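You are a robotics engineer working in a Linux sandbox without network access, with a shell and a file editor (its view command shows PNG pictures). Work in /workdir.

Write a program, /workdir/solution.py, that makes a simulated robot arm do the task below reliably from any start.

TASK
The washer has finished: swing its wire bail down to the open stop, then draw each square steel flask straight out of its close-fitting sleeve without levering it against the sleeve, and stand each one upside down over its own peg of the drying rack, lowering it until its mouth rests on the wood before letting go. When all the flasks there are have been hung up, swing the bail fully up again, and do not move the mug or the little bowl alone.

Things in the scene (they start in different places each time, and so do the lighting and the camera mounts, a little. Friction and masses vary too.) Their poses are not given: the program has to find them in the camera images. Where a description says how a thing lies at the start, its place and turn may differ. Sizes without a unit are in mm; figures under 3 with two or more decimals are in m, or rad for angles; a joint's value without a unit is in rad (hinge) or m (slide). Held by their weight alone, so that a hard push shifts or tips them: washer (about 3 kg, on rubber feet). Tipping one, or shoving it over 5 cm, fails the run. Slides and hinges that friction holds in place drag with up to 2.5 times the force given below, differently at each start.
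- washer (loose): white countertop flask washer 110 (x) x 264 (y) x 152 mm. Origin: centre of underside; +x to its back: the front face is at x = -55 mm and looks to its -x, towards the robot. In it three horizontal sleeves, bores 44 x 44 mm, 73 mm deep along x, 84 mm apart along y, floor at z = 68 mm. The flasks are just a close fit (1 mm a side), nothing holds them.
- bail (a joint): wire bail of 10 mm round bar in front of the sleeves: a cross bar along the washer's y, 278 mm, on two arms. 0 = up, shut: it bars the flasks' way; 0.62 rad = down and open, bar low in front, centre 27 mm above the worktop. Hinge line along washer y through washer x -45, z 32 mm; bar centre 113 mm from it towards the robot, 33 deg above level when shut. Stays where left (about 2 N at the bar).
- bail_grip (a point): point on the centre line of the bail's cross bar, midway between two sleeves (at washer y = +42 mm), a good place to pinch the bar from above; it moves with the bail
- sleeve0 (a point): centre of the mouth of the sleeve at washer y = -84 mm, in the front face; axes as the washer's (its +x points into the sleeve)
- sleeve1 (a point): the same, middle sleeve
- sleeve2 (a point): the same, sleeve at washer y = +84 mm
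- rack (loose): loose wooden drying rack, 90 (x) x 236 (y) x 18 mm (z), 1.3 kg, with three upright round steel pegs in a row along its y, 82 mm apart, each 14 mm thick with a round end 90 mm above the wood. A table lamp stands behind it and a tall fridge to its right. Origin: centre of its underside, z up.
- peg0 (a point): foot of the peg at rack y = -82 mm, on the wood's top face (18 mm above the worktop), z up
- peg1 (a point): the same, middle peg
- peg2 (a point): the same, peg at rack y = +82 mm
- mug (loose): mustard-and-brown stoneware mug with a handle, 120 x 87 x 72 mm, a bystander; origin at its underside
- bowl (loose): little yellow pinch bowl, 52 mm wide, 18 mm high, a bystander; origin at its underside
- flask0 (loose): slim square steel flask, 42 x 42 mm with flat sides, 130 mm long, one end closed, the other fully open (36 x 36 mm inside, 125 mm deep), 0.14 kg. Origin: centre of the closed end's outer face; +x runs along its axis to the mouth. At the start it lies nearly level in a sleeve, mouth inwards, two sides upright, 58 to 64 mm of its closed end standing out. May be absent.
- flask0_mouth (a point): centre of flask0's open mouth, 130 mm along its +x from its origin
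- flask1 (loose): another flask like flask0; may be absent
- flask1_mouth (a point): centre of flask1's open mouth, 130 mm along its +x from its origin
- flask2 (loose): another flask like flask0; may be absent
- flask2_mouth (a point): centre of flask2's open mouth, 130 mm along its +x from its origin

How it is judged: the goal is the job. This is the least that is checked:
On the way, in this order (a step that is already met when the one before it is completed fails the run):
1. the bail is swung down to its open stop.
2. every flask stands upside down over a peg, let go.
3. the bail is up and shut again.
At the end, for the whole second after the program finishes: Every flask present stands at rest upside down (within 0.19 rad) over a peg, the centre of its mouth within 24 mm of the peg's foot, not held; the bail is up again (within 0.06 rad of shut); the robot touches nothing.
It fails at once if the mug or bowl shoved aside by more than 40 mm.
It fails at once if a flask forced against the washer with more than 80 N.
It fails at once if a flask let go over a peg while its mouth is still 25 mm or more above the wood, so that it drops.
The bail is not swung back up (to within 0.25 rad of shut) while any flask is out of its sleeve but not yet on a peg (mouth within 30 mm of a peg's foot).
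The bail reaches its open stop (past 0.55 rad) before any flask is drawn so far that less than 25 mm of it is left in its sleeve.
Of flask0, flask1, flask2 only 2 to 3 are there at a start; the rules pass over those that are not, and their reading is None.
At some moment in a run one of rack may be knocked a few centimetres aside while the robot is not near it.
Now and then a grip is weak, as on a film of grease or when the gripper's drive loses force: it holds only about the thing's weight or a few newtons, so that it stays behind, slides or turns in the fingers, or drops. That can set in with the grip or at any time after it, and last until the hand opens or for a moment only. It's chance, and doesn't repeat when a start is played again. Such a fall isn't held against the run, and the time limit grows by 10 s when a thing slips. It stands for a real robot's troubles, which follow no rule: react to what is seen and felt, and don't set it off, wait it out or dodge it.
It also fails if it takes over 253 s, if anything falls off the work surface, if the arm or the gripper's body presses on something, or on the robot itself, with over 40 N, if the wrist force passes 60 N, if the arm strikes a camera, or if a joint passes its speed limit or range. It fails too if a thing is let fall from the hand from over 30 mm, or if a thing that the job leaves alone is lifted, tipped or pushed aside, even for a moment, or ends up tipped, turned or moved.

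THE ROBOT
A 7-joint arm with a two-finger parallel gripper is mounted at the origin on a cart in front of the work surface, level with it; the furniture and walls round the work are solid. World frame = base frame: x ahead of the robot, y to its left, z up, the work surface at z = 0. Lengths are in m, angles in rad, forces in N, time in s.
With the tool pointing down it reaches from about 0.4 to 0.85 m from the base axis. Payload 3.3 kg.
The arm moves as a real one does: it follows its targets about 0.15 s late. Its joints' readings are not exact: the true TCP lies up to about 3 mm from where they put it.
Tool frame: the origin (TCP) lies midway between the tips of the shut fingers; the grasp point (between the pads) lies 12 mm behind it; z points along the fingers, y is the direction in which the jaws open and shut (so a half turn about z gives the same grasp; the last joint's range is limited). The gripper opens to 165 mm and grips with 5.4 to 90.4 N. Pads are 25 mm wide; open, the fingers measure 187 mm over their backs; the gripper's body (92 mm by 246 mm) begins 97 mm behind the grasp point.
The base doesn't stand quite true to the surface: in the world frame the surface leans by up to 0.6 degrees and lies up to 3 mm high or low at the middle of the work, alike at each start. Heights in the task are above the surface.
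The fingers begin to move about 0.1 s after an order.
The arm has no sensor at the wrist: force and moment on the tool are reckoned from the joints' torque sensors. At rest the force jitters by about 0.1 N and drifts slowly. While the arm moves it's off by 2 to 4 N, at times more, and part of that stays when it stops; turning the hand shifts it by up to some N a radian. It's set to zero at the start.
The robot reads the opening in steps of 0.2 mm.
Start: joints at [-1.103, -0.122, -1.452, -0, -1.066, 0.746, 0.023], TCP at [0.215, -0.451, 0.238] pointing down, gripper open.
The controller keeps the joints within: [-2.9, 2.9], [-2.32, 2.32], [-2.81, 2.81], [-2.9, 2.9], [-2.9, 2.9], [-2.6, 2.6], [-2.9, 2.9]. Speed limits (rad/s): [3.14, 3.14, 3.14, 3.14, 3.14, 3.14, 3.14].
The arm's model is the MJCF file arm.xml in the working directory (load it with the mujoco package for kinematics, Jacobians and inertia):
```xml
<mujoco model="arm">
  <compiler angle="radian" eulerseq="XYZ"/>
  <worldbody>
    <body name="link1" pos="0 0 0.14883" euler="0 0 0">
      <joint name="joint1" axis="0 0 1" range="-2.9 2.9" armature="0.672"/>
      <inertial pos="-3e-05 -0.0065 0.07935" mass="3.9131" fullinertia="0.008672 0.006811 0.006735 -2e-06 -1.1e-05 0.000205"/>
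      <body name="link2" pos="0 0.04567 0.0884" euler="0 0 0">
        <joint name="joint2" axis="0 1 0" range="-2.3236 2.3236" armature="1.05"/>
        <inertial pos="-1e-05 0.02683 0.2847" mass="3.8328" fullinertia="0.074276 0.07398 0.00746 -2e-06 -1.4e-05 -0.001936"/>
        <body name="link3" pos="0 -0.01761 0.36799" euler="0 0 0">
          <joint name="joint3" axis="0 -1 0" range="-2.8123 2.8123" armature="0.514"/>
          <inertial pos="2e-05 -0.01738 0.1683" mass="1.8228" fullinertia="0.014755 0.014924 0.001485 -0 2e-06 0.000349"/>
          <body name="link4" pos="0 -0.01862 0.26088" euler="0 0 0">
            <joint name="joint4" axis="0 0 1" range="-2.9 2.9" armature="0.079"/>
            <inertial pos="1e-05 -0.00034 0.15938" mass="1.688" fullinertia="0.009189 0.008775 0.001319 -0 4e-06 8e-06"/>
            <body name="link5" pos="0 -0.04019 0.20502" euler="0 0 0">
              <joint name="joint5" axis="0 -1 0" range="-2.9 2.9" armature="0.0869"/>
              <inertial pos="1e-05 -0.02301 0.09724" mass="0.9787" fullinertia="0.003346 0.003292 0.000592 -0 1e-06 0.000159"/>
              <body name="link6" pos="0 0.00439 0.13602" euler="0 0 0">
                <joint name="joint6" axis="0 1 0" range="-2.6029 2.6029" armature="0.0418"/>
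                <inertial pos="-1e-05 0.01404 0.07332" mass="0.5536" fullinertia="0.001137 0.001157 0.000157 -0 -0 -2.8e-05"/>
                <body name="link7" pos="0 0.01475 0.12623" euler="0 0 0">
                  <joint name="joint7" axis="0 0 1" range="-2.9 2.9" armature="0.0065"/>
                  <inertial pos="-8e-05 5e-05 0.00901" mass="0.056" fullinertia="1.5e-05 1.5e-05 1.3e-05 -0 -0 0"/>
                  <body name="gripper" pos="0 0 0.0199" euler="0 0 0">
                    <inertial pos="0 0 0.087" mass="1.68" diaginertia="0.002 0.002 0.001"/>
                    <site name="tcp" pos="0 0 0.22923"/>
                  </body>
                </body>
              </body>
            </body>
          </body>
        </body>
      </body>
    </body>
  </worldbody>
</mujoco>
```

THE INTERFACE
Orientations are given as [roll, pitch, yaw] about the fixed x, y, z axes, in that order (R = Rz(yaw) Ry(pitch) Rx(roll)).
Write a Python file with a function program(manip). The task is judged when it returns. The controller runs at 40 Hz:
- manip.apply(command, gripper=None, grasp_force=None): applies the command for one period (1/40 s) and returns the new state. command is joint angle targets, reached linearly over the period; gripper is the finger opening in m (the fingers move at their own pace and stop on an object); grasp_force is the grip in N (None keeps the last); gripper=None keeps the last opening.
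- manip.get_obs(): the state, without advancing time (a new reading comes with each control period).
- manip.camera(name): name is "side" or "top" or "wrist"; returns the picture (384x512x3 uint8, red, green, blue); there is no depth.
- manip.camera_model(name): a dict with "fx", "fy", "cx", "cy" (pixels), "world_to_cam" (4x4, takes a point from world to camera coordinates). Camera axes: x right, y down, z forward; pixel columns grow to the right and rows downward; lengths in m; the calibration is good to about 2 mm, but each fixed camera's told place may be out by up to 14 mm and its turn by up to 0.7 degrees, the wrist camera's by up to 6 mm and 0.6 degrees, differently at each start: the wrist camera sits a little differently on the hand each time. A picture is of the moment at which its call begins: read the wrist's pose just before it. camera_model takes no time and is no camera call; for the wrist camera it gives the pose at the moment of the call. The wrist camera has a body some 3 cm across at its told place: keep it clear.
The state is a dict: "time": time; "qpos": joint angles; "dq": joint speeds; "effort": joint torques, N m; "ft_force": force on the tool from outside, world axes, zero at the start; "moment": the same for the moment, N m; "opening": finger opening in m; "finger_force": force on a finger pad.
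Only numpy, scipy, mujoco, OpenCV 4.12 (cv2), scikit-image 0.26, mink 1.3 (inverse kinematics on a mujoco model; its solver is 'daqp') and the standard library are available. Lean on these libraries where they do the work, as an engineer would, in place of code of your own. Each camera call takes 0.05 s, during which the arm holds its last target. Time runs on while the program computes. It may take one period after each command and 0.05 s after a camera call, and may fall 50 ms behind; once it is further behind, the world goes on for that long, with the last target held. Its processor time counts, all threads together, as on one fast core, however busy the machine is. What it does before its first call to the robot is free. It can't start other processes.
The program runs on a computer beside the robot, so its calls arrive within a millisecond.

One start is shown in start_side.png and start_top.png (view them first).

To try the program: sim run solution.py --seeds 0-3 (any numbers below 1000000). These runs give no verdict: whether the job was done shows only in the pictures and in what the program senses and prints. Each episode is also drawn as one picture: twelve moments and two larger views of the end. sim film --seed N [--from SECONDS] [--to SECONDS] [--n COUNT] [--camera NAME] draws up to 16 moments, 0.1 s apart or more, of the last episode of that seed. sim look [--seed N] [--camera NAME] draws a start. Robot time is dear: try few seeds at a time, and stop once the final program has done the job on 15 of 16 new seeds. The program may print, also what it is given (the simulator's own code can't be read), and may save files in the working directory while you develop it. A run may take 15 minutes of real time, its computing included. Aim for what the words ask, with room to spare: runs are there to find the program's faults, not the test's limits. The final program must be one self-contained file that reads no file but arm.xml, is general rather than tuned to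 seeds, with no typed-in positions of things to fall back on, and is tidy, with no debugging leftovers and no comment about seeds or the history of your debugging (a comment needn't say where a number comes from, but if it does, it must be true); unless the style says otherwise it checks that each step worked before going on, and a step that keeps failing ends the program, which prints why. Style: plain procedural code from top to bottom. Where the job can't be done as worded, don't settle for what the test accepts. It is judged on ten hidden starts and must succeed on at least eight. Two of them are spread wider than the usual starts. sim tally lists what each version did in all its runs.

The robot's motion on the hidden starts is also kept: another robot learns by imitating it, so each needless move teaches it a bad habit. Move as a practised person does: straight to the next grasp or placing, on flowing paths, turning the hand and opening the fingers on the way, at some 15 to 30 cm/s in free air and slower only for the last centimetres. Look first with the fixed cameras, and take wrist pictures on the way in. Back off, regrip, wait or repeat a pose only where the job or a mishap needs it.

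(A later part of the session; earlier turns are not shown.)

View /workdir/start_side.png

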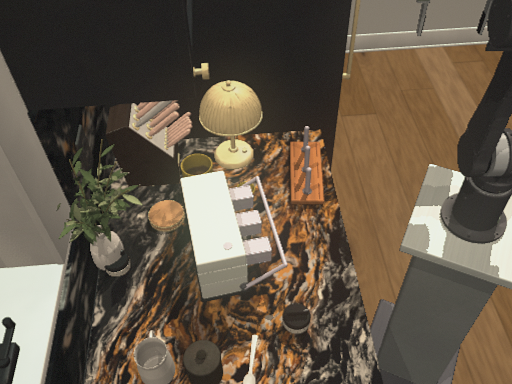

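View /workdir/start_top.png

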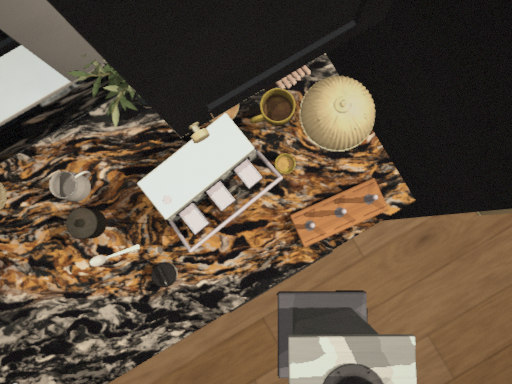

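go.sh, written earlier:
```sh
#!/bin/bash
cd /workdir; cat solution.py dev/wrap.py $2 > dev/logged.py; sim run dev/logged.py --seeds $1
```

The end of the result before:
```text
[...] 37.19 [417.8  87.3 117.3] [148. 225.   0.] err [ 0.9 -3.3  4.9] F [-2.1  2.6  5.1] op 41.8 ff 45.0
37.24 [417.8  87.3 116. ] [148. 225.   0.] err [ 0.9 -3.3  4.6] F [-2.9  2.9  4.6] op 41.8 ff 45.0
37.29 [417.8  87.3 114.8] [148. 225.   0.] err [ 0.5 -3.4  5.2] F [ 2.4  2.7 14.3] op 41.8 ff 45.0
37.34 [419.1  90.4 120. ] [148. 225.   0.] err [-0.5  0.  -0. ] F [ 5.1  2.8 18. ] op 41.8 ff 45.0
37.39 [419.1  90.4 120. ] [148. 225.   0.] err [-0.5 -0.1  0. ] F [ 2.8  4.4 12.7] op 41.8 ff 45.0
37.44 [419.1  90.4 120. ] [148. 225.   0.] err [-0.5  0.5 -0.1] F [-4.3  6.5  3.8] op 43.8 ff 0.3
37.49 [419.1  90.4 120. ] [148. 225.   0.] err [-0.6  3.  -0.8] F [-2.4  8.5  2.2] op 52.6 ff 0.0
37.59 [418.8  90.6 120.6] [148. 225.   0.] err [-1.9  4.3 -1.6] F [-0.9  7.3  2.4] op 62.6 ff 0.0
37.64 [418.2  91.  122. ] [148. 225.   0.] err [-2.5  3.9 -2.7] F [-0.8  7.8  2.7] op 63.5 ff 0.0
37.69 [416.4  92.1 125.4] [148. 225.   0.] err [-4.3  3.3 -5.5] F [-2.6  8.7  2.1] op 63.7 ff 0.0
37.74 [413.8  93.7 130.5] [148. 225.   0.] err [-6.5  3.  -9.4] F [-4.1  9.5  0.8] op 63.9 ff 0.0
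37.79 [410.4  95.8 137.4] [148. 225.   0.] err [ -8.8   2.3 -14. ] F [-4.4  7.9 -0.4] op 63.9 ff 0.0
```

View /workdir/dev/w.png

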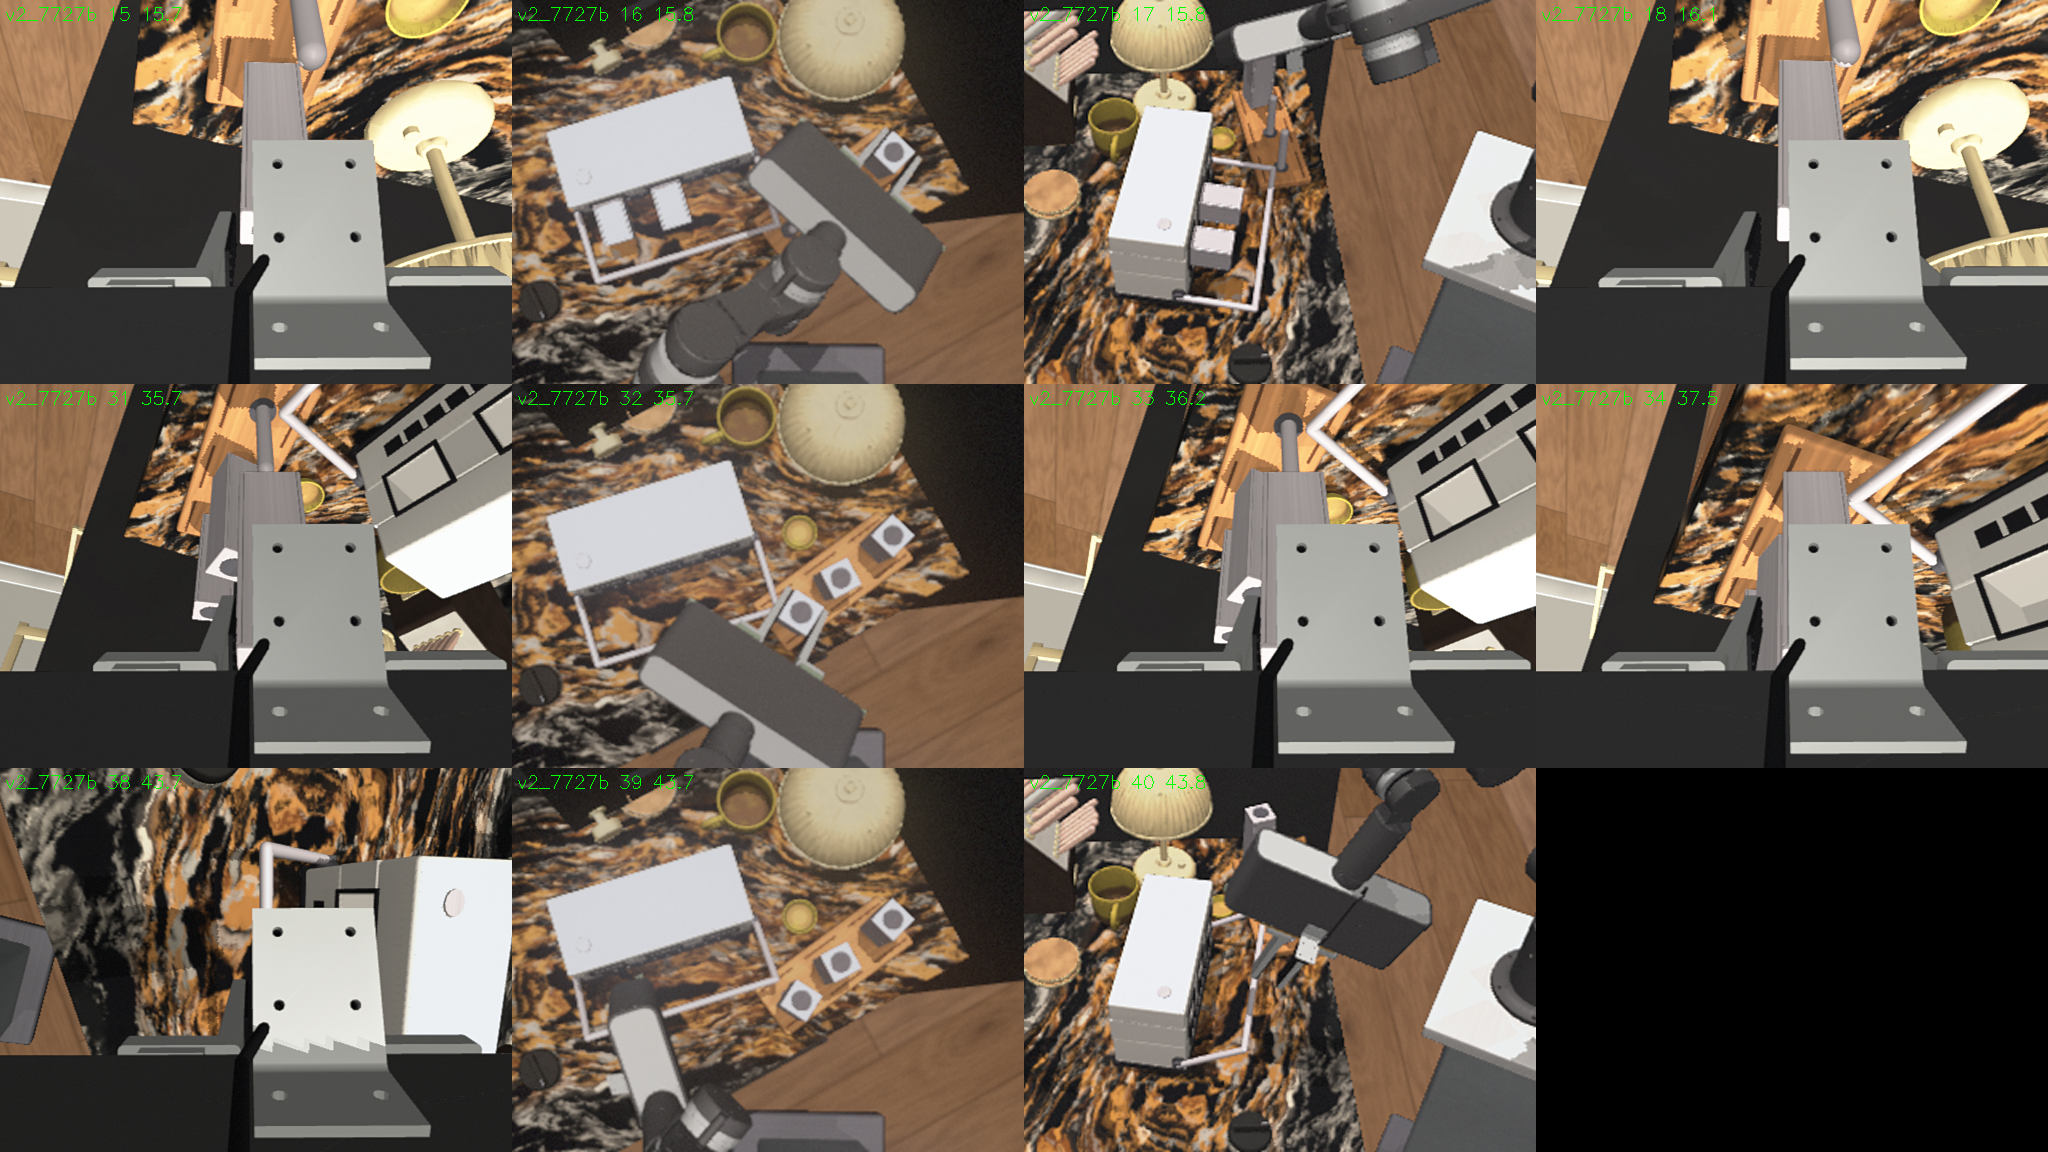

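```bash
cd /workdir && sim --help | head -30; sim run --help | head -30; dev/go.sh 9-14 2>&1 | sed 's/np.float64//g'
```

```text
usage: sim [-h] {run,look,film,tally} ...

positional arguments:
  {run,look,film,tally}

options:
  -h, --help            show this help message and exit
usage: sim run [-h] [--seeds SEEDS] [--film] program

positional arguments:
  program

options:
  -h, --help     show this help message and exit
  --seeds SEEDS
  --film
seed 9: ran (43.93 s, 0.1 s of it while the program computed)
  peaks (forces smoothed over 0.04 s; joint_speed as a share of its limit): {'wrist_N': 18.55, 'joint_speed': 0.63}
  printed:
      0.1 #3 survey [0, 1, 2] washer [0.518 0.363] 29 rack [0.471 0.037] 24
      2.6 #4   track_rack ['wrist'] True [-12.8  -2.8  -0.3] -0.0
      6.7 #8 swing_bail 0.620
     11.2 #12 draw_flask (0, 0) True [30. -3. 45.]
     15.7 #15  lower_flask True [ 0.9 -0.  -2.6] [30.  -2.8 44.9] turn 129
     21.5 #20 draw_flask (1, 1) True [30.  -4.3 45.8]
     26.0 #23  lower_flask True [ 0.3 -0.5  2.1] [30.  -5.1 46.3] turn 119
     31.6 #28 draw_flask (2, 2) True [30.  -3.6 45.4]
     36.3 #31  lower_flask True [0.3 0.3 0.2] [30.  -4.1 45.6] turn 129
     41.8 #35 swing_bail -0.010
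    Done: every flask is on a peg and the bail is shut.
    T 42.5 F 22 dq 1.98 dips stalls
    dev/data/v2_2237.pkl
seed 10: ran (35.28 s, 0.18 s of it while the program computed)
  peaks (forces smoothed over 0.04 s; joint_speed as a share of its limit): {'wrist_N': 16.84, 'joint_speed': 0.64}
  printed:
      0.1 #3 survey [0, 1] washer [0.474 0.318] 16 rack [0.536 0.035] 29
      2.6 #4   track_rack ['wrist'] True [ -6.9 -10.1  -1.6] 0.1
      6.7 #8 swing_bail 0.635
     11.2 #12 draw_flask (0, 2) True [30.  -3.4 45.3]
     15.9 #15  lower_flask True [0.5 0.4 1.8] [30.  -3.4 45.3] turn -124
     21.7 #20 draw_flask (1, 1) True [30. -3. 37.]
     27.3 #23  lower_flask True [ 1.6  1.5 -0.5] [30.  -2.8 36.9] turn 136
     33.1 #27 swing_bail -0.010
    Done: every flask is on a peg and the bail is shut.
    T 33.8 F 23 dq 2.01 dips stalls
    dev/data/v2_9771.pkl
seed 11: ran (43.42 s, 0.32 s of it while the program computed)
  peaks (forces smoothed over 0.04 s; joint_speed as a share of its limit): {'wrist_N': 17.71, 'joint_speed': 0.62}
  printed:
      0.1 #3 survey [0, 1, 2] washer [0.543 0.367] 36 rack [0.483 0.063] 45
      4.3 #6   track_washer [ 3.3 -0.3  2.4] 0.0
      6.8 #8 swing_bail 0.620
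     11.5 #12 draw_flask (0, 0) True [30.  -3.6 45.4]
     15.9 #15  lower_flask True [1.4 1.1 0.5] [30.  -3.6 45.4] turn 156
     21.5 #20 draw_flask (1, 1) True [30.  -2.4 44.6]
     25.7 #23  lower_flask True [-0.  -0.2 -0.6] [30.  -2.4 44.6] turn 126
     31.2 #27  track_rack ['top'] True [ 4.4 11.4  0.2] 0.1
     31.2 #28 draw_flask (2, 2) True [30.  -5.3 46.4]
     35.9 #31  lower_flask True [ 0.2  0.2 -3.2] [30.  -1.7 44.3] turn 136
     41.3 #35 swing_bail 0.005
    Done: every flask is on a peg and the bail is shut.
    T 42.0 F 22 dq 1.94 dips stalls
    dev/data/v2_7267.pkl
seed 12: ran (32.72 s, 0.17 s of it while the program computed)
  peaks (forces smoothed over 0.04 s; joint_speed as a share of its limit): {'wrist_N': 21.87, 'joint_speed': 0.71}
  printed:
      0.1 #3 survey [0, 2] washer [0.563 0.385] 41 rack [0.472 0.112] -9
      2.7 #4   track_rack ['wrist'] True [-3.1 -9.8 -1.3] -0.0
      4.3 #6   track_washer [ 0.9 -3.7  0.9] 0.0
      6.7 #8 swing_bail 0.620
     11.1 #11  track_rack ['top'] False [-0.  0. -0.] -0.0
     11.1 #12 draw_flask (0, 0) True [30.  -2.8 44.9]
     13.8 #14  track_rack ['wrist', 'top'] True [14.3 10.  -0.3] 0.0
     15.3 #15  lower_flask True [-0.1  0.6 -0.6] [30.  -2.8 44.9] turn 121
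     20.8 #19  track_rack ['top'] True [-16.3  -0.3  -0. ] 9.9
     20.9 #20 draw_flask (2, 1) True [30.  -2.8 36.9]
     25.3 #23  lower_flask True [-0.   0.3 -1.4] [30.  -2.8 36.9] turn 121
     30.6 #27 swing_bail -0.010
    Done: every flask is on a peg and the bail is shut.
    T 31.3 F 26 dq 2.20 dips stalls
    dev/data/v2_9670.pkl
seed 13: ran (31.91 s, 0.16 s of it while the program computed)
  peaks (forces smoothed over 0.04 s; joint_speed as a share of its limit): {'wrist_N': 19.86, 'joint_speed': 0.42}
  printed:
      0.1 #3 survey [0, 1] washer [0.579 0.358] 42 rack [0.424 0.137] 35
      2.7 #4   track_rack ['wrist'] True [-9.5 -2.6 -1.1] 0.0
      6.8 #8 swing_bail 0.620
     11.4 #12 draw_flask (0, 0) True [30. -3. 37.]
     15.4 #15  lower_flask True [ 0.2 -0.3  0.4] [30. -3. 37.] turn 122
     20.2 #19  track_rack ['top'] False [ 0. -0.  0.] -0.0
     20.3 #20 draw_flask (1, 1) True [30.  -1.3 60. ]
     24.4 #23  lower_flask True [ 0.3  1.  -0.6] [30.  -0.9 59.8] turn 132
     29.8 #27 swing_bail -0.040
    Done: every flask is on a peg and the bail is shut.
    T 30.5 F 23 dq 1.32 dips stalls
    dev/data/v2_0698.pkl
seed 14: ran (46.42 s, 0.24 s of it while the program computed)
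  peaks (forces smoothed over 0.04 s; joint_speed as a share of its limit): {'wrist_N': 17.87, 'joint_speed': 0.63}
  printed:
      0.1 #3 survey [0, 1, 2] washer [0.465 0.357] 49 rack [0.495 0.111] -63
      2.7 #4   track_rack ['wrist'] True [  4.9 -10.3  -0.8] -0.2
      6.7 #8 swing_bail 0.620
     11.3 #12 draw_flask (0, 2) True [30.  -1.9 44.4]
     15.6 #15  lower_flask True [ 0.1  0.3 -2.2] [30.  -1.9 44.4] turn 139
     20.8 #19  track_rack ['top'] True [24.5 -4.3  0.1] 0.6
     20.8 #20 draw_flask (1, 1) True [30.  -4.1 45.6]
     26.1 #23  lower_flask True [1.5 0.3 3.8] [30.  -4.3 45.8] turn -131
     32.6 #28 draw_flask (2, 0) True [30.  -2.6 44.8]
     38.0 #31  lower_flask True [ 0.2 -0.4 -0.3] [30.  -2.2 44.5] turn -131
     44.3 #35 swing_bail -0.025
    Done: every flask is on a peg and the bail is shut.
    T 45.0 F 19 dq 1.99 dips stalls 36.5:0.21
    dev/data/v2_9795.pkl
seed 9 drawn, picture: /workdir/pics/film_37_9.png
seed 10 drawn, picture: /workdir/pics/film_37_10.png
seed 11 drawn, picture: /workdir/pics/film_37_11.png
seed 12 drawn, picture: /workdir/pics/film_37_12.png
seed 13 drawn, picture: /workdir/pics/film_37_13.png
seed 14 drawn, picture: /workdir/pics/film_37_14.png
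6 run
```

```bash
cd /workdir && cat > dev/ends.py <<'E'
import cv2,sys,glob,numpy as np
from viz import sheet
ims=[]
for n in sys.argv[1:]:
    f=max(glob.glob(f'/workdir/pics/film_*_{n}.png'),key=lambda f:int(f.split('_')[-2]));im=cv2.imread(f)
    a=cv2.resize(im[750:1020,720:1120],(500,338),interpolation=cv2.INTER_CUBIC);b=cv2.resize(im[470:650,985:1145],(300,338),interpolation=cv2.INTER_CUBIC)
    ims.append(cv2.putText(np.hstack([a,b]),n,(5,25),0,.8,(0,255,0),2))
sheet(ims,'/workdir/dev/e.png',2)
E
python dev/ends.py 9 10 11 12 13 14; python dev/pick.py v2_9670:2:3 v2_9670:11:25 v2_7267:31:35
```

View /workdir/dev/e.png

View /workdir/dev/w.png

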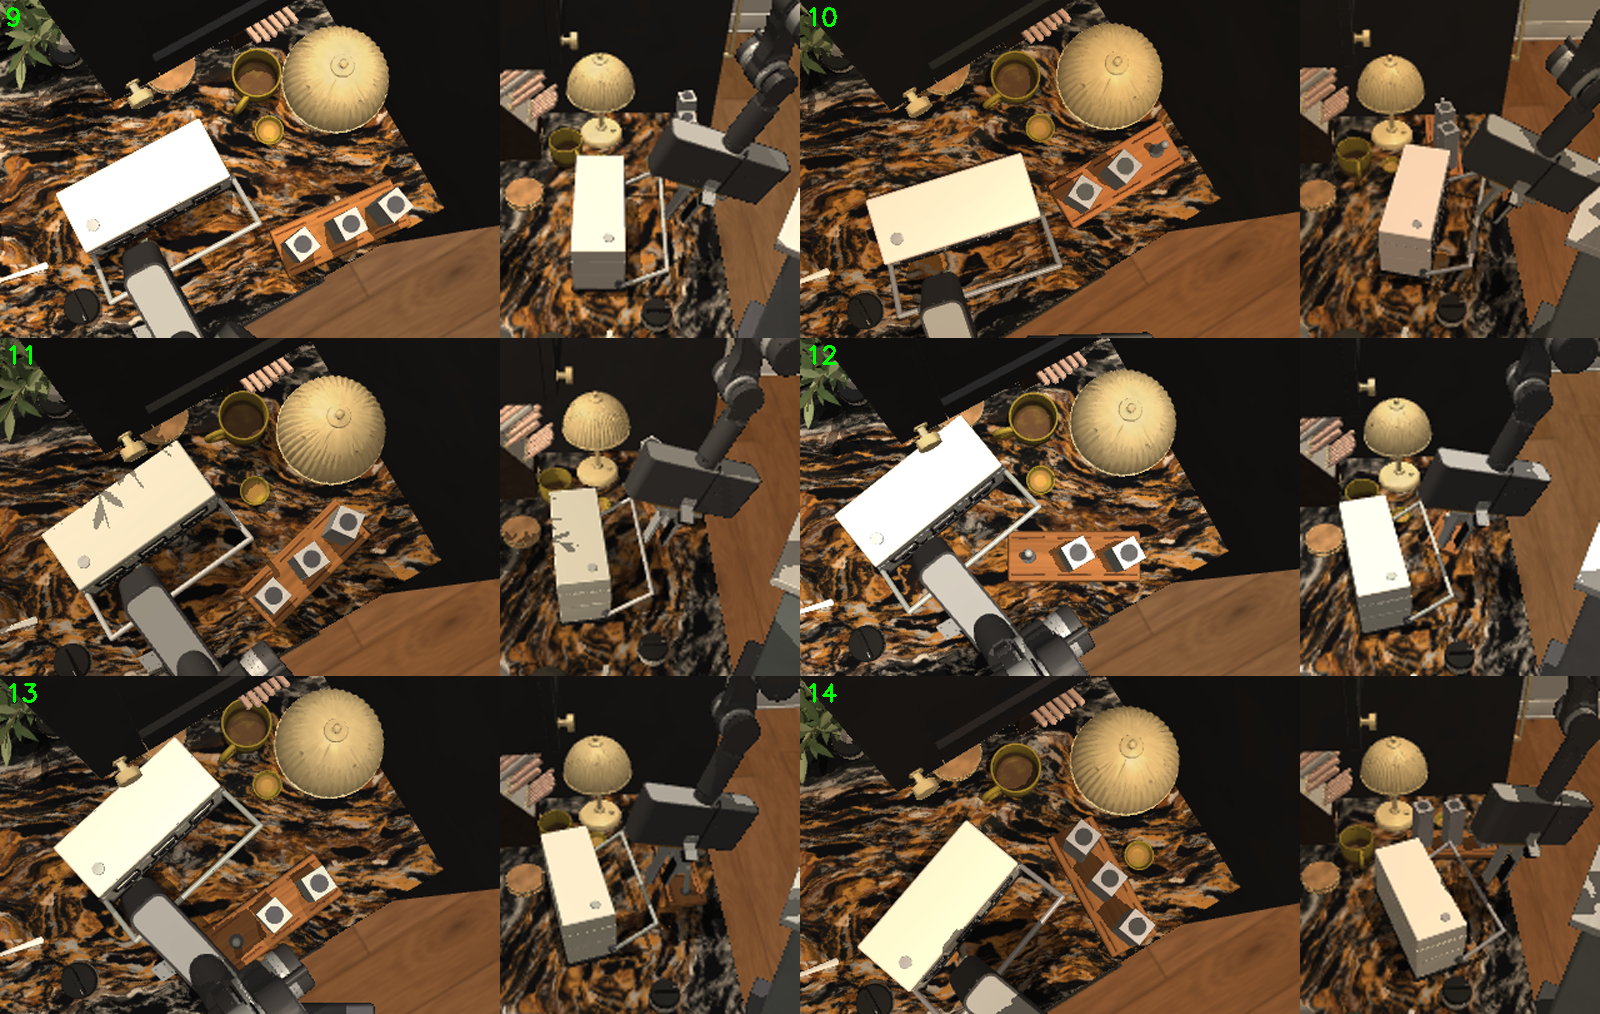

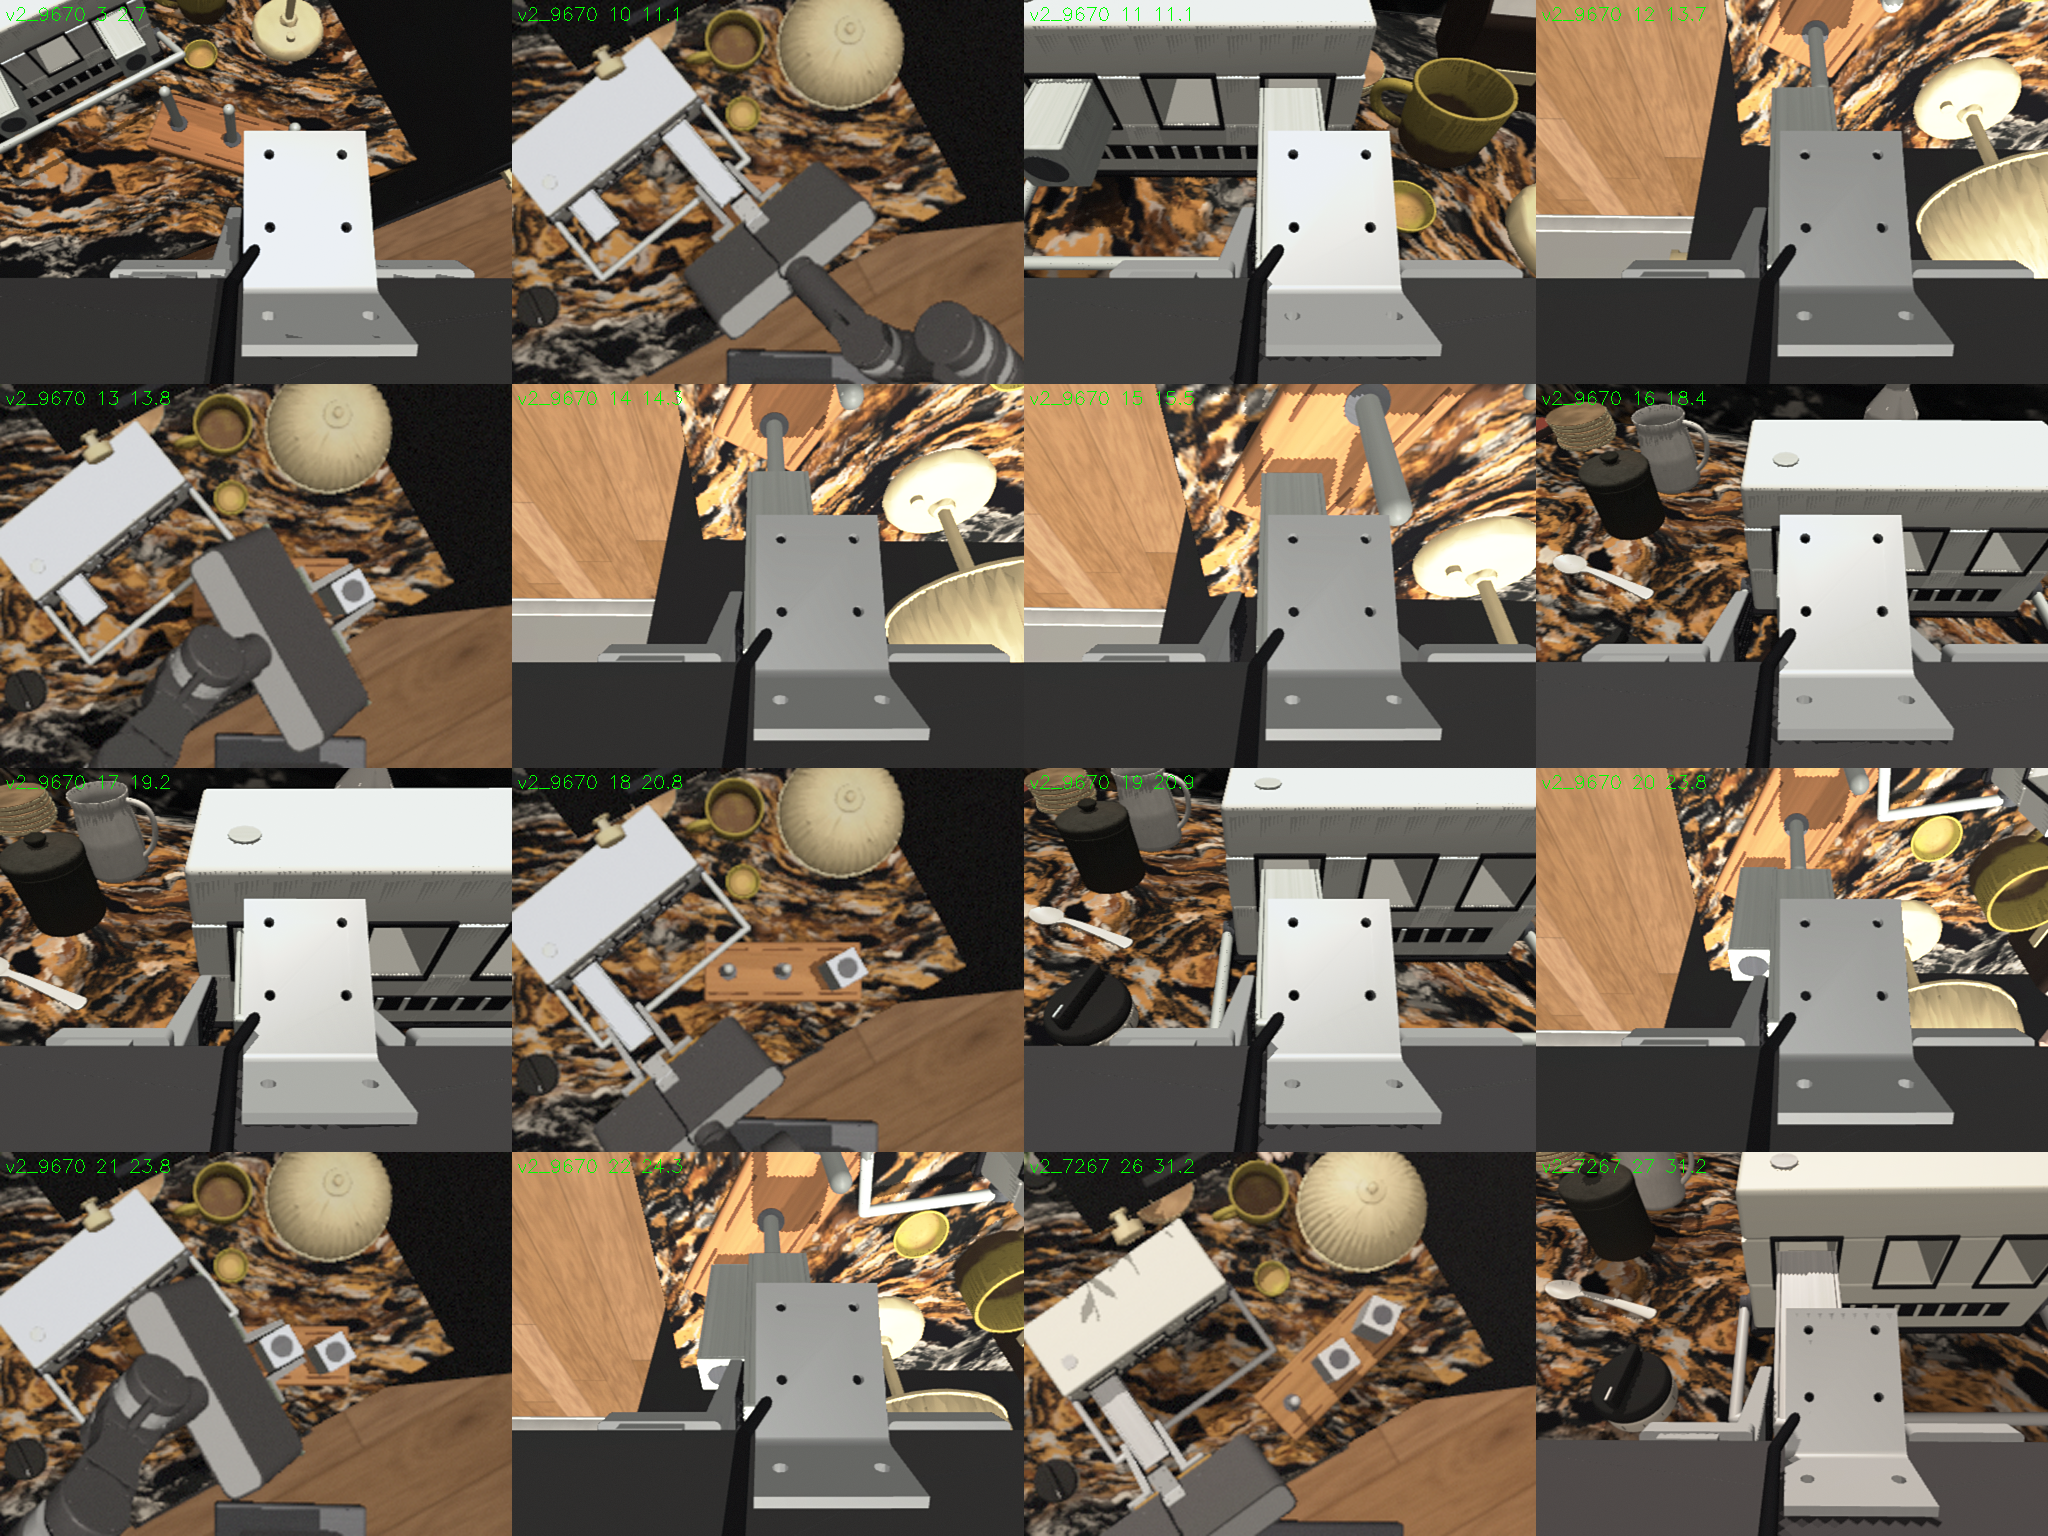

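```bash
cd /workdir && sim film --seed 12 --from 3 --to 12.5 --n 16 --camera top; python - <<'E'
import sys;sys.path.insert(0,'dev')
from show import *
for n in ('v2_9670','v2_0698'):
  log,pics=load(n);F=np.array([l[4]['ft_force'] for l in log]);T=np.array([l[4]['time'] for l in log])
  J=np.array([np.linalg.norm(F[i-3:i].mean(0)-np.median(F[i-26:i-6],0)) if i>26 else 0 for i in range(len(F))])
  print([(round(float(t),1),round(float(j))) for t,j in zip(T[::3],J[::3]) if j>5])
E
```

```text
picture: /workdir/pics/part_3_12.png
[(5.4, 8), (5.5, 8), (5.6, 10), (5.7, 9), (5.7, 8), (6.7, 18), (6.8, 6), (6.9, 7), (7.0, 8), (7.0, 8), (7.1, 5), (10.2, 5), (10.3, 5), (11.0, 9), (11.0, 7), (11.2, 8), (11.7, 6), (11.8, 6), (11.9, 5), (15.3, 6), (15.3, 12), (15.4, 7), (15.9, 5), (25.3, 11), (25.4, 9), (29.3, 6), (29.4, 7), (29.5, 10), (29.6, 8), (29.6, 8), (30.6, 5), (30.6, 9), (30.7, 10), (30.8, 10), (30.9, 8), (30.9, 8)]
[(5.4, 7), (5.5, 7), (5.6, 8), (5.7, 10), (5.7, 8), (5.8, 5), (6.7, 14), (6.8, 8), (6.9, 7), (7.0, 8), (7.0, 9), (7.1, 9), (15.4, 14), (15.5, 12), (24.4, 8), (24.4, 11), (24.5, 7), (24.9, 5), (28.5, 6), (28.6, 9), (28.7, 10), (28.7, 11), (28.8, 10), (29.5, 6), (29.8, 7), (29.9, 12), (30.0, 11), (30.0, 12), (30.1, 10)]
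```

View /workdir/pics/part_3_12.png

```bash
cd /workdir && python dev/show.py v2_9670 5.0 7.2 2; python dev/show.py v2_9670 9.9 11.9 3
```

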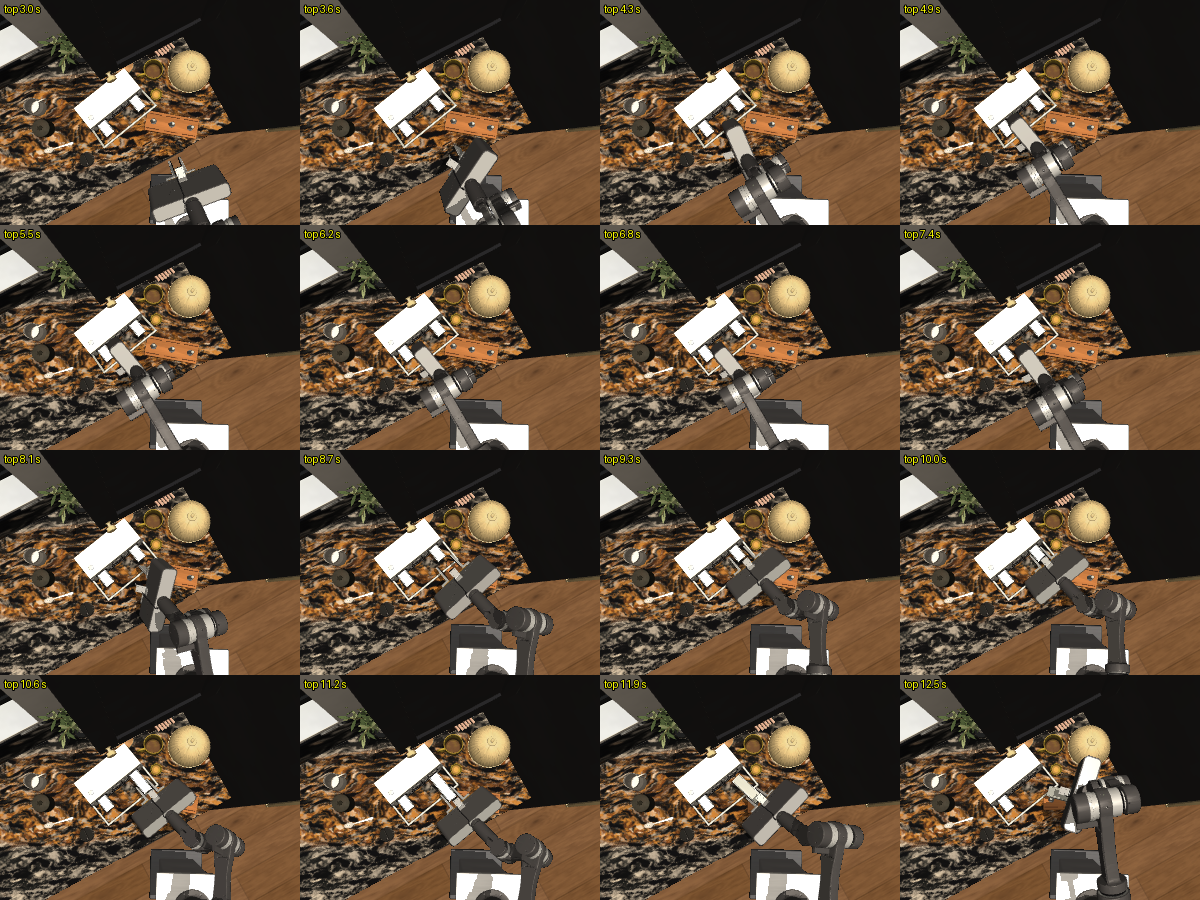

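```text
5.02 [438.2 302.6  93.6] [ 41. 158. -90.] err [-3.   0.   6.1] F [1.5 0.8 1.6] op 28.0 ff 0.0
5.07 [438.4 302.7  93. ] [ 41. 158. -90.] err [-2.2 -0.1  4.4] F [0.9 0.4 1.6] op 28.0 ff 0.0
5.12 [438.4 302.7  93. ] [ 41. 158. -90.] err [-1.5 -0.2  2.6] F [0.1 0.5 1.5] op 28.0 ff 0.0
5.17 [438.4 302.7  93. ] [ 41. 158. -90.] err [-1.  -0.3  1.5] F [0.9 1.9 1.3] op 28.0 ff 0.0
5.22 [438.4 302.7  93. ] [ 41. 158. -90.] err [-0.5 -0.4  0.9] F [0.6 1.4 1.8] op 28.0 ff 0.0
5.27 [438.4 302.7  93. ] [ 41. 158. -90.] err [-0.1 -0.4  0.6] F [1.3 1.3 2.2] op 28.0 ff 0.0
5.32 [438.4 302.7  93. ] [ 41. 158. -90.] err [ 0.3 -0.5  0.6] F [0.7 1.9 1.4] op 22.3 ff 0.0
5.37 [438.4 302.7  93. ] [ 41. 158. -90.] err [-0.9 -0.5  0. ] F [-8.9  0.5  4.5] op 11.6 ff 3.7
5.42 [438.4 302.7  93. ] [ 41. 158. -90.] err [-2.  -0.5 -0.7] F [-4.1  0.6  3.7] op 9.6 ff 14.0
5.47 [438.1 302.5  92.4] [ 41. 158. -90.] err [-1.7 -0.5 -0.2] F [-4.5  0.5  5.8] op 9.6 ff 14.0
5.52 [437.5 302.   91. ] [ 41. 158. -90.] err [-0.9 -0.5  1.2] F [-6.   0.4  9.1] op 9.6 ff 14.0
5.57 [436.1 300.7  87.5] [ 41. 158. -90.] err [ 0.8 -0.5  4.2] F [-5.7  0.5  9.7] op 9.6 ff 14.0
5.62 [434.2 299.1  82.5] [ 41. 158. -90.] err [ 2.6 -0.5  8. ] F [-5.1  0.3  9.9] op 9.6 ff 14.0
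5.67 [432.4 297.5  77. ] [ 41. 158. -90.] err [ 3.8 -0.5 11.1] F [-3.8  0.4  8.7] op 9.6 ff 14.0
5.72 [430.8 296.1  71.4] [ 41. 158. -90.] err [ 4.1 -0.5 13.1] F [-3.4  1.5  8.4] op 9.6 ff 14.0
5.77 [429.4 294.8  65.7] [ 41. 158. -90.] err [ 4.  -0.5 14.2] F [-4.5  1.7  8.4] op 9.6 ff 14.0
5.82 [428.3 293.8  59.9] [ 41. 158. -90.] err [ 3.6 -0.5 14.9] F [-5.2  0.5  7.8] op 9.6 ff 14.0
5.87 [427.3 292.9  54.1] [ 41. 158. -90.] err [ 3.1 -0.5 15.5] F [-3.6 -0.1  7.2] op 9.6 ff 14.0
5.92 [426.6 292.3  48.4] [ 41. 158. -90.] err [ 2.6 -0.5 16.2] F [-3.  -0.   8.1] op 9.6 ff 14.0
5.97 [426.2 291.9  43.6] [ 41. 158. -90.] err [ 1.9 -0.6 15.7] F [0.1 0.  7.9] op 9.6 ff 14.0
6.02 [425.9 291.7  39.7] [ 41. 158. -90.] err [ 1.2 -0.6 14.3] F [-1.8  1.6  5.7] op 9.6 ff 14.0
6.07 [425.8 291.5  36.4] [ 41. 158. -90.] err [ 0.6 -0.6 12.5] F [ 0.3 -1.   5.6] op 9.6 ff 14.0
6.12 [425.7 291.5  33.8] [ 41. 158. -90.] err [ 0.2 -0.6 10.6] F [-1.5 -1.2  6.9] op 9.6 ff 14.0
6.17 [425.7 291.4  31.6] [ 41. 158. -90.] err [-0.  -0.7  8.9] F [-3.4  1.5  6.2] op 9.6 ff 14.0
6.22 [425.7 291.4  29.8] [ 41. 158. -90.] err [-0.2 -0.7  7.4] F [-3.  -1.2  4.3] op 9.6 ff 14.0
6.27 [425.7 291.5  28.2] [ 41. 158. -90.] err [-0.2 -0.7  6.2] F [-2.9 -0.9  4.3] op 9.6 ff 14.0
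6.32 [425.8 291.5  26.7] [ 41. 158. -90.] err [-0.3 -0.7  5.4] F [-2.5 -1.9  4. ] op 9.6 ff 14.0
6.37 [425.8 291.5  25.2] [ 41. 158. -90.] err [-0.3 -0.7  4.8] F [-2.8 -2.7  4.5] op 9.6 ff 14.0
6.42 [425.9 291.6  23.7] [ 41. 158. -90.] err [-0.3 -0.7  4.5] F [-1.9 -3.1  4.3] op 9.6 ff 14.0
6.47 [426.  291.6  22.7] [ 41. 158. -90.] err [-0.2 -0.7  3.9] F [-4.9 -2.5 12.6] op 9.6 ff 14.0
6.52 [426.2 291.   26.3] [ 41. 158. -90.] err [ 0.   0.  -0.2] F [-11.3  -1.5  23.7] op 9.6 ff 14.0
6.67 [426.2 291.   26.3] [ 41. 158. -90.] err [ 0.8  1.1 -0.7] F [ 0.3 -2.3  1.2] op 15.3 ff 0.0
6.72 [426.1 290.8  27. ] [ 41. 158. -90.] err [ 1.3  2.4 -1.6] F [0.9 0.2 3.1] op 23.2 ff 0.0
6.77 [425.8 290.6  28.5] [ 41. 158. -90.] err [ 1.1  3.2 -3.5] F [1.5 0.3 3.7] op 26.3 ff 0.0
6.82 [425.1 289.9  32.3] [ 41. 158. -90.] err [ 1.1  3.5 -7.3] F [ 2.3 -1.9  1.8] op 27.4 ff 0.0
6.87 [423.9 288.9  38. ] [ 41. 158. -90.] err [  1.6   3.  -12.3] F [ 1.5  0.3 -0.7] op 27.8 ff 0.0
6.92 [422.4 287.6  45.6] [ 41. 158. -90.] err [  2.8   2.2 -17.4] F [3.6 0.8 0.1] op 28.0 ff 0.0
6.97 [420.5 286.   55.2] [ 41. 158. -90.] err [  4.3   1.  -22.4] F [ 6.   0.6 -0.7] op 28.0 ff 0.0
7.02 [418.2 284.   66.6] [ 41. 158. -90.] err [  5.7  -0.2 -27.4] F [ 2.7 -1.  -1.6] op 28.0 ff 0.0
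7.07 [415.8 281.9  79.1] [ 41. 158. -90.] err [  7.1  -0.2 -31.4] F [ 2.   1.7 -2.2] op 28.0 ff 0.0
7.12 [413.7 280.   89.7] [ 41. 158. -90.] err [  7.7  -0.1 -31.9] F [ 0.8  1.1 -1.9] op 28.0 ff 0.0
7.17 [412.2 278.   99.5] [ 41. 158. -90.] err [  8.    0.3 -30.6] F [ 0.6  2.3 -0.9] op 28.0 ff 0.0
9.92 [551.5 254.5  83.8] [ 41. 133.   0.] err [ 2.1 -0.2  0.4] F [-1.9 -0.8 -0.9] op 41.8 ff 44.9
9.99 [549.3 252.6  83.8] [ 41. 133.   0.] err [4.5 0.1 0.4] F [ 0.1  0.7 -1.6] op 41.8 ff 44.9
10.07 [545.8 249.5  83.7] [ 41. 133.   0.] err [7.5 0.5 0.3] F [ 1.  -0.6 -2.4] op 41.8 ff 44.9
10.14 [541.3 245.6  83.7] [ 41. 133.   0.] err [10.1  0.5  0.2] F [ 2.6 -1.7 -3.3] op 41.8 ff 44.9
10.22 [536.8 241.7  83.7] [ 41. 133.   0.] err [11.   0.4  0.1] F [ 3.3  0.9 -2.2] op 41.8 ff 44.9
10.29 [532.3 237.8  83.6] [ 41. 133.   0.] err [11.2  0.4 -0. ] F [ 2.  -1.  -1.9] op 41.8 ff 44.9
10.37 [527.8 233.9  83.6] [ 41. 133.   0.] err [11.1  0.1 -0.1] F [ 0.4  0.6 -0.9] op 41.8 ff 44.9
10.44 [523.3 230.   83.6] [ 41. 133.   0.] err [11.  -0.5 -0. ] F [ 1.7  1.4 -1.8] op 41.8 ff 44.9
10.52 [518.8 226.1  83.5] [ 41. 133.   0.] err [11.1 -0.9  0.1] F [ 0.4  0.2 -0.6] op 41.8 ff 44.9
10.59 [514.3 222.2  83.5] [ 41. 133.   0.] err [11.1 -0.7  0.1] F [ 2.9 -0.  -2.5] op 41.8 ff 44.9
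10.67 [509.7 218.3  83.4] [ 41. 133.   0.] err [11.2 -0.6  0.1] F [ 1.6 -0.  -1.1] op 41.8 ff 44.9
10.74 [505.2 214.3  83.4] [ 41. 133.   0.] err [11.2 -0.5  0.1] F [-2.1  0.  -1.2] op 41.8 ff 44.9
10.82 [500.9 210.6  83.4] [ 41. 133.   0.] err [11.  -0.4  0.1] F [-0.6 -1.7 -0.5] op 41.8 ff 44.9
10.89 [497.6 207.7  83.3] [ 41. 133.   0.] err [11.   0.   0.6] F [ 5.9 -3.5 -3.8] op 41.8 ff 44.9
10.97 [494.8 205.3  83.3] [ 41. 133.   0.] err [10.4  0.8  1.1] F [ 8.3  1.3 -2.9] op 41.8 ff 44.9
11.04 [492.4 203.2  83.3] [ 41. 133.   0.] err [8.9 2.6 1.3] F [ 7.6  3.2 -2.3] op 41.8 ff 44.9
11.22 [491.4 202.3  84. ] [ 41. 133.   0.] err [3.3 5.  0.6] F [ 5.2  1.6 -3.6] op 41.8 ff 44.9
11.29 [490.9 202.   87. ] [ 41. 134.   0.] err [ 2.8  5.3 -2.4] F [ 4.6  2.1 -3.1] op 41.8 ff 44.9
11.37 [489.9 201.1  94.8] [ 41. 134.   0.] err [  2.5   5.9 -10.2] F [ 4.2  1.6 -4.6] op 41.8 ff 44.9
11.44 [488.2 199.7 106.8] [ 41. 135.   0.] err [  2.1   5.7 -19.7] F [ 3.7  1.1 -6. ] op 41.8 ff 44.9
11.52 [486.2 198.  121.6] [ 41. 137.   0.] err [  3.4   4.1 -26.8] F [ 4.9 -0.2 -5.1] op 41.8 ff 44.9
11.59 [484.4 195.1 134.8] [ 42. 138.   0.] err [  5.    4.9 -28.2] F [ 4.   1.9 -3.5] op 41.8 ff 44.9
11.67 [482.6 190.2 147.9] [ 43. 141.   0.] err [  7.    7.5 -28.1] F [-0.6  1.1 -2.6] op 41.8 ff 44.9
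11.74 [481.  183.7 160.3] [ 46. 144.   0.] err [  9.5   9.9 -26.9] F [ 0.1  0.9 -1.4] op 41.8 ff 44.9
11.82 [479.7 176.5 170.9] [ 49. 148.   0.] err [ 11.9  11.  -24.1] F [-1.3  1.4 -2.4] op 41.8 ff 44.9
11.89 [478.6 169.  180.1] [ 52. 151.   0.] err [ 13.6  11.  -21.1] F [ 1.6  1.1 -3.2] op 41.8 ff 44.9
```

```bash
cd /workdir && python - <<'E'
import sys;sys.path.insert(0,'dev')
from show import *
log,pics=load('v2_9670')
s,vs=restore(pics,[9]);S.arrange(s,.064)
def who(s):
    c=s.scene.contact;m=s.scene.model
    return [m.body(m.geom_bodyid[g]).name+str(g-m.body_geomadr[m.geom_bodyid[g]]) for g in c.geom[c.dist.argmin()]] if s.scene.ncon else None
for t in (37,45,53,61,69):
    g=np.array([.03,-.003,np.radians(t)]);o=''
    for w in (0,.02,.04,.06,.07,.08,.09):
        c,gap=S.crowding(s,S.drawn_back(s,S.draw_pose(s,0,g,S.FLASK_END_X),w));o+=' %.0f(%.0f %s)'%(c[0],gap[0]*1000,''.join(who(s) or ''))
    print(t,o,S.hang_options(s,0,g,S.heading(s.pose['washer']))[0])
del s.sleeves[0];S.arrange(s,.042)
for l in log:
    if 10.6<l[4]['time']<11.2:
        T=fk(l[4]['qpos'])@S.frame((0,0,-.012));h=np.r_[T[:3,3],l[1][3:]];c,gap=S.crowding(s,h)
        print('%.2f'%l[4]['time'],gap*1000,who(s),[(S.moved(np.linalg.inv(T),S.peg_point(s,p,.101))*1000).round() for p in (1,2)],l[4]['ft_force'].round())
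E
```

```text
37  8(11 flask00hand5) 6(11 flask00hand5) 5(11 flask00hand6) 4(16 rack3hand6) 4(13 rack2hand1) 4(15 rack2hand1) 3(16 rack3hand6) (np.float64(1.9092398772267396), np.float64(1.9366081040767353))
45  7(11 flask00hand5) 4(11 flask00hand5) 4(11 flask00hand6) 3(16 rack3hand6) 2(16 rack3hand6) 2(16 rack3hand6) 2(16 rack3hand6) (np.float64(2.1683966751096264), np.float64(2.111141029276168))
53  7(11 flask00hand5) 4(11 flask00hand5) 4(11 flask00hand6) 3(17 flask00hand6) 2(16 rack3hand6) 2(16 rack3hand6) 2(16 rack3hand6) (np.float64(2.164533515630779), np.float64(2.111141029276168))
61  7(11 flask00hand5) 5(11 flask00hand5) 4(11 flask00hand6) 2(17 flask00hand6) 2(16 rack3hand6) 2(16 rack3hand6) 2(16 rack3hand6) (np.float64(2.1624735325160844), np.float64(2.111141029276168))
69  7(11 flask00hand5) 5(11 flask00hand5) 4(11 flask00hand6) 1(18 flask00hand6) 1(18 rack3hand6) 2(16 rack3hand6) 2(16 rack3hand6) (np.float64(2.5454889636322804), np.float64(2.111141029276168))
10.62 [12.3439] ['rack3', 'hand6'] [array([  70.,  -62., -101.]), array([ 27.,  -9., -56.])] [ 0.  2. -2.]
10.64 [11.2738] ['rack3', 'hand6'] [array([  69.,  -62., -100.]), array([ 26.,  -9., -55.])] [ 2.  1. -1.]
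10.67 [10.2736] ['rack3', 'hand6'] [array([ 68., -62., -99.]), array([ 25.,  -9., -53.])] [ 1.  1. -1.]
10.69 [9.3185] ['rack3', 'hand6'] [array([ 66., -62., -97.]), array([ 23.,  -9., -52.])] [-1.  1. -0.]
10.72 [8.4235] ['rack3', 'hand6'] [array([ 65., -62., -96.]), array([ 22.,  -9., -50.])] [ 1.  0. -1.]
10.74 [7.5811] ['rack3', 'hand6'] [array([ 63., -62., -94.]), array([ 21.,  -9., -49.])] [-2. -1. -1.]
10.77 [6.8428] ['rack3', 'hand6'] [array([ 62., -62., -93.]), array([ 19.,  -9., -48.])] [-1. -1.  0.]
10.79 [6.2133] ['rack3', 'hand6'] [array([ 61., -62., -91.]), array([ 18.,  -9., -46.])] [ 1.  0. -2.]
10.82 [5.721] ['rack3', 'hand6'] [array([ 59., -62., -90.]), array([ 17.,  -9., -45.])] [ 1. -2. -0.]
10.84 [5.3724] ['rack3', 'hand6'] [array([ 58., -62., -89.]), array([ 15.,  -9., -43.])] [-0. -2. -2.]
10.87 [5.1302] ['rack3', 'hand6'] [array([ 57., -62., -87.]), array([ 14.,  -9., -42.])] [ 4.  4. -2.]
10.89 [4.6577] ['rack3', 'hand6'] [array([ 57., -63., -87.]), array([ 14.,  -9., -41.])] [ 7.  1. -4.]
10.92 [3.8681] ['rack3', 'hand6'] [array([ 56., -63., -86.]), array([ 13., -10., -40.])] [ 5.  8. -6.]
10.94 [3.866] ['rack3', 'hand6'] [array([ 55., -63., -84.]), array([ 12., -10., -39.])] [ 7.  7. -6.]
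10.97 [3.7738] ['rack3', 'hand6'] [array([ 54., -63., -83.]), array([ 11., -10., -38.])] [ 5.  6. -3.]
10.99 [3.3751] ['rack3', 'hand6'] [array([ 53., -64., -82.]), array([ 10., -11., -37.])] [ 4.  6. -2.]
11.02 [2.6774] ['rack3', 'hand6'] [array([ 52., -64., -81.]), array([  9., -11., -35.])] [ 3.  7. -2.]
11.04 [2.0218] ['rack3', 'hand6'] [array([ 51., -65., -80.]), array([  8., -12., -34.])] [ 4.  7. -2.]
11.07 [1.3773] ['rack3', 'hand6'] [array([ 50., -65., -79.]), array([  7., -12., -33.])] [ 5.  7. -2.]
11.09 [0.8464] ['rack3', 'hand6'] [array([ 49., -66., -78.]), array([  6., -13., -32.])] [ 4.  7. -1.]
```

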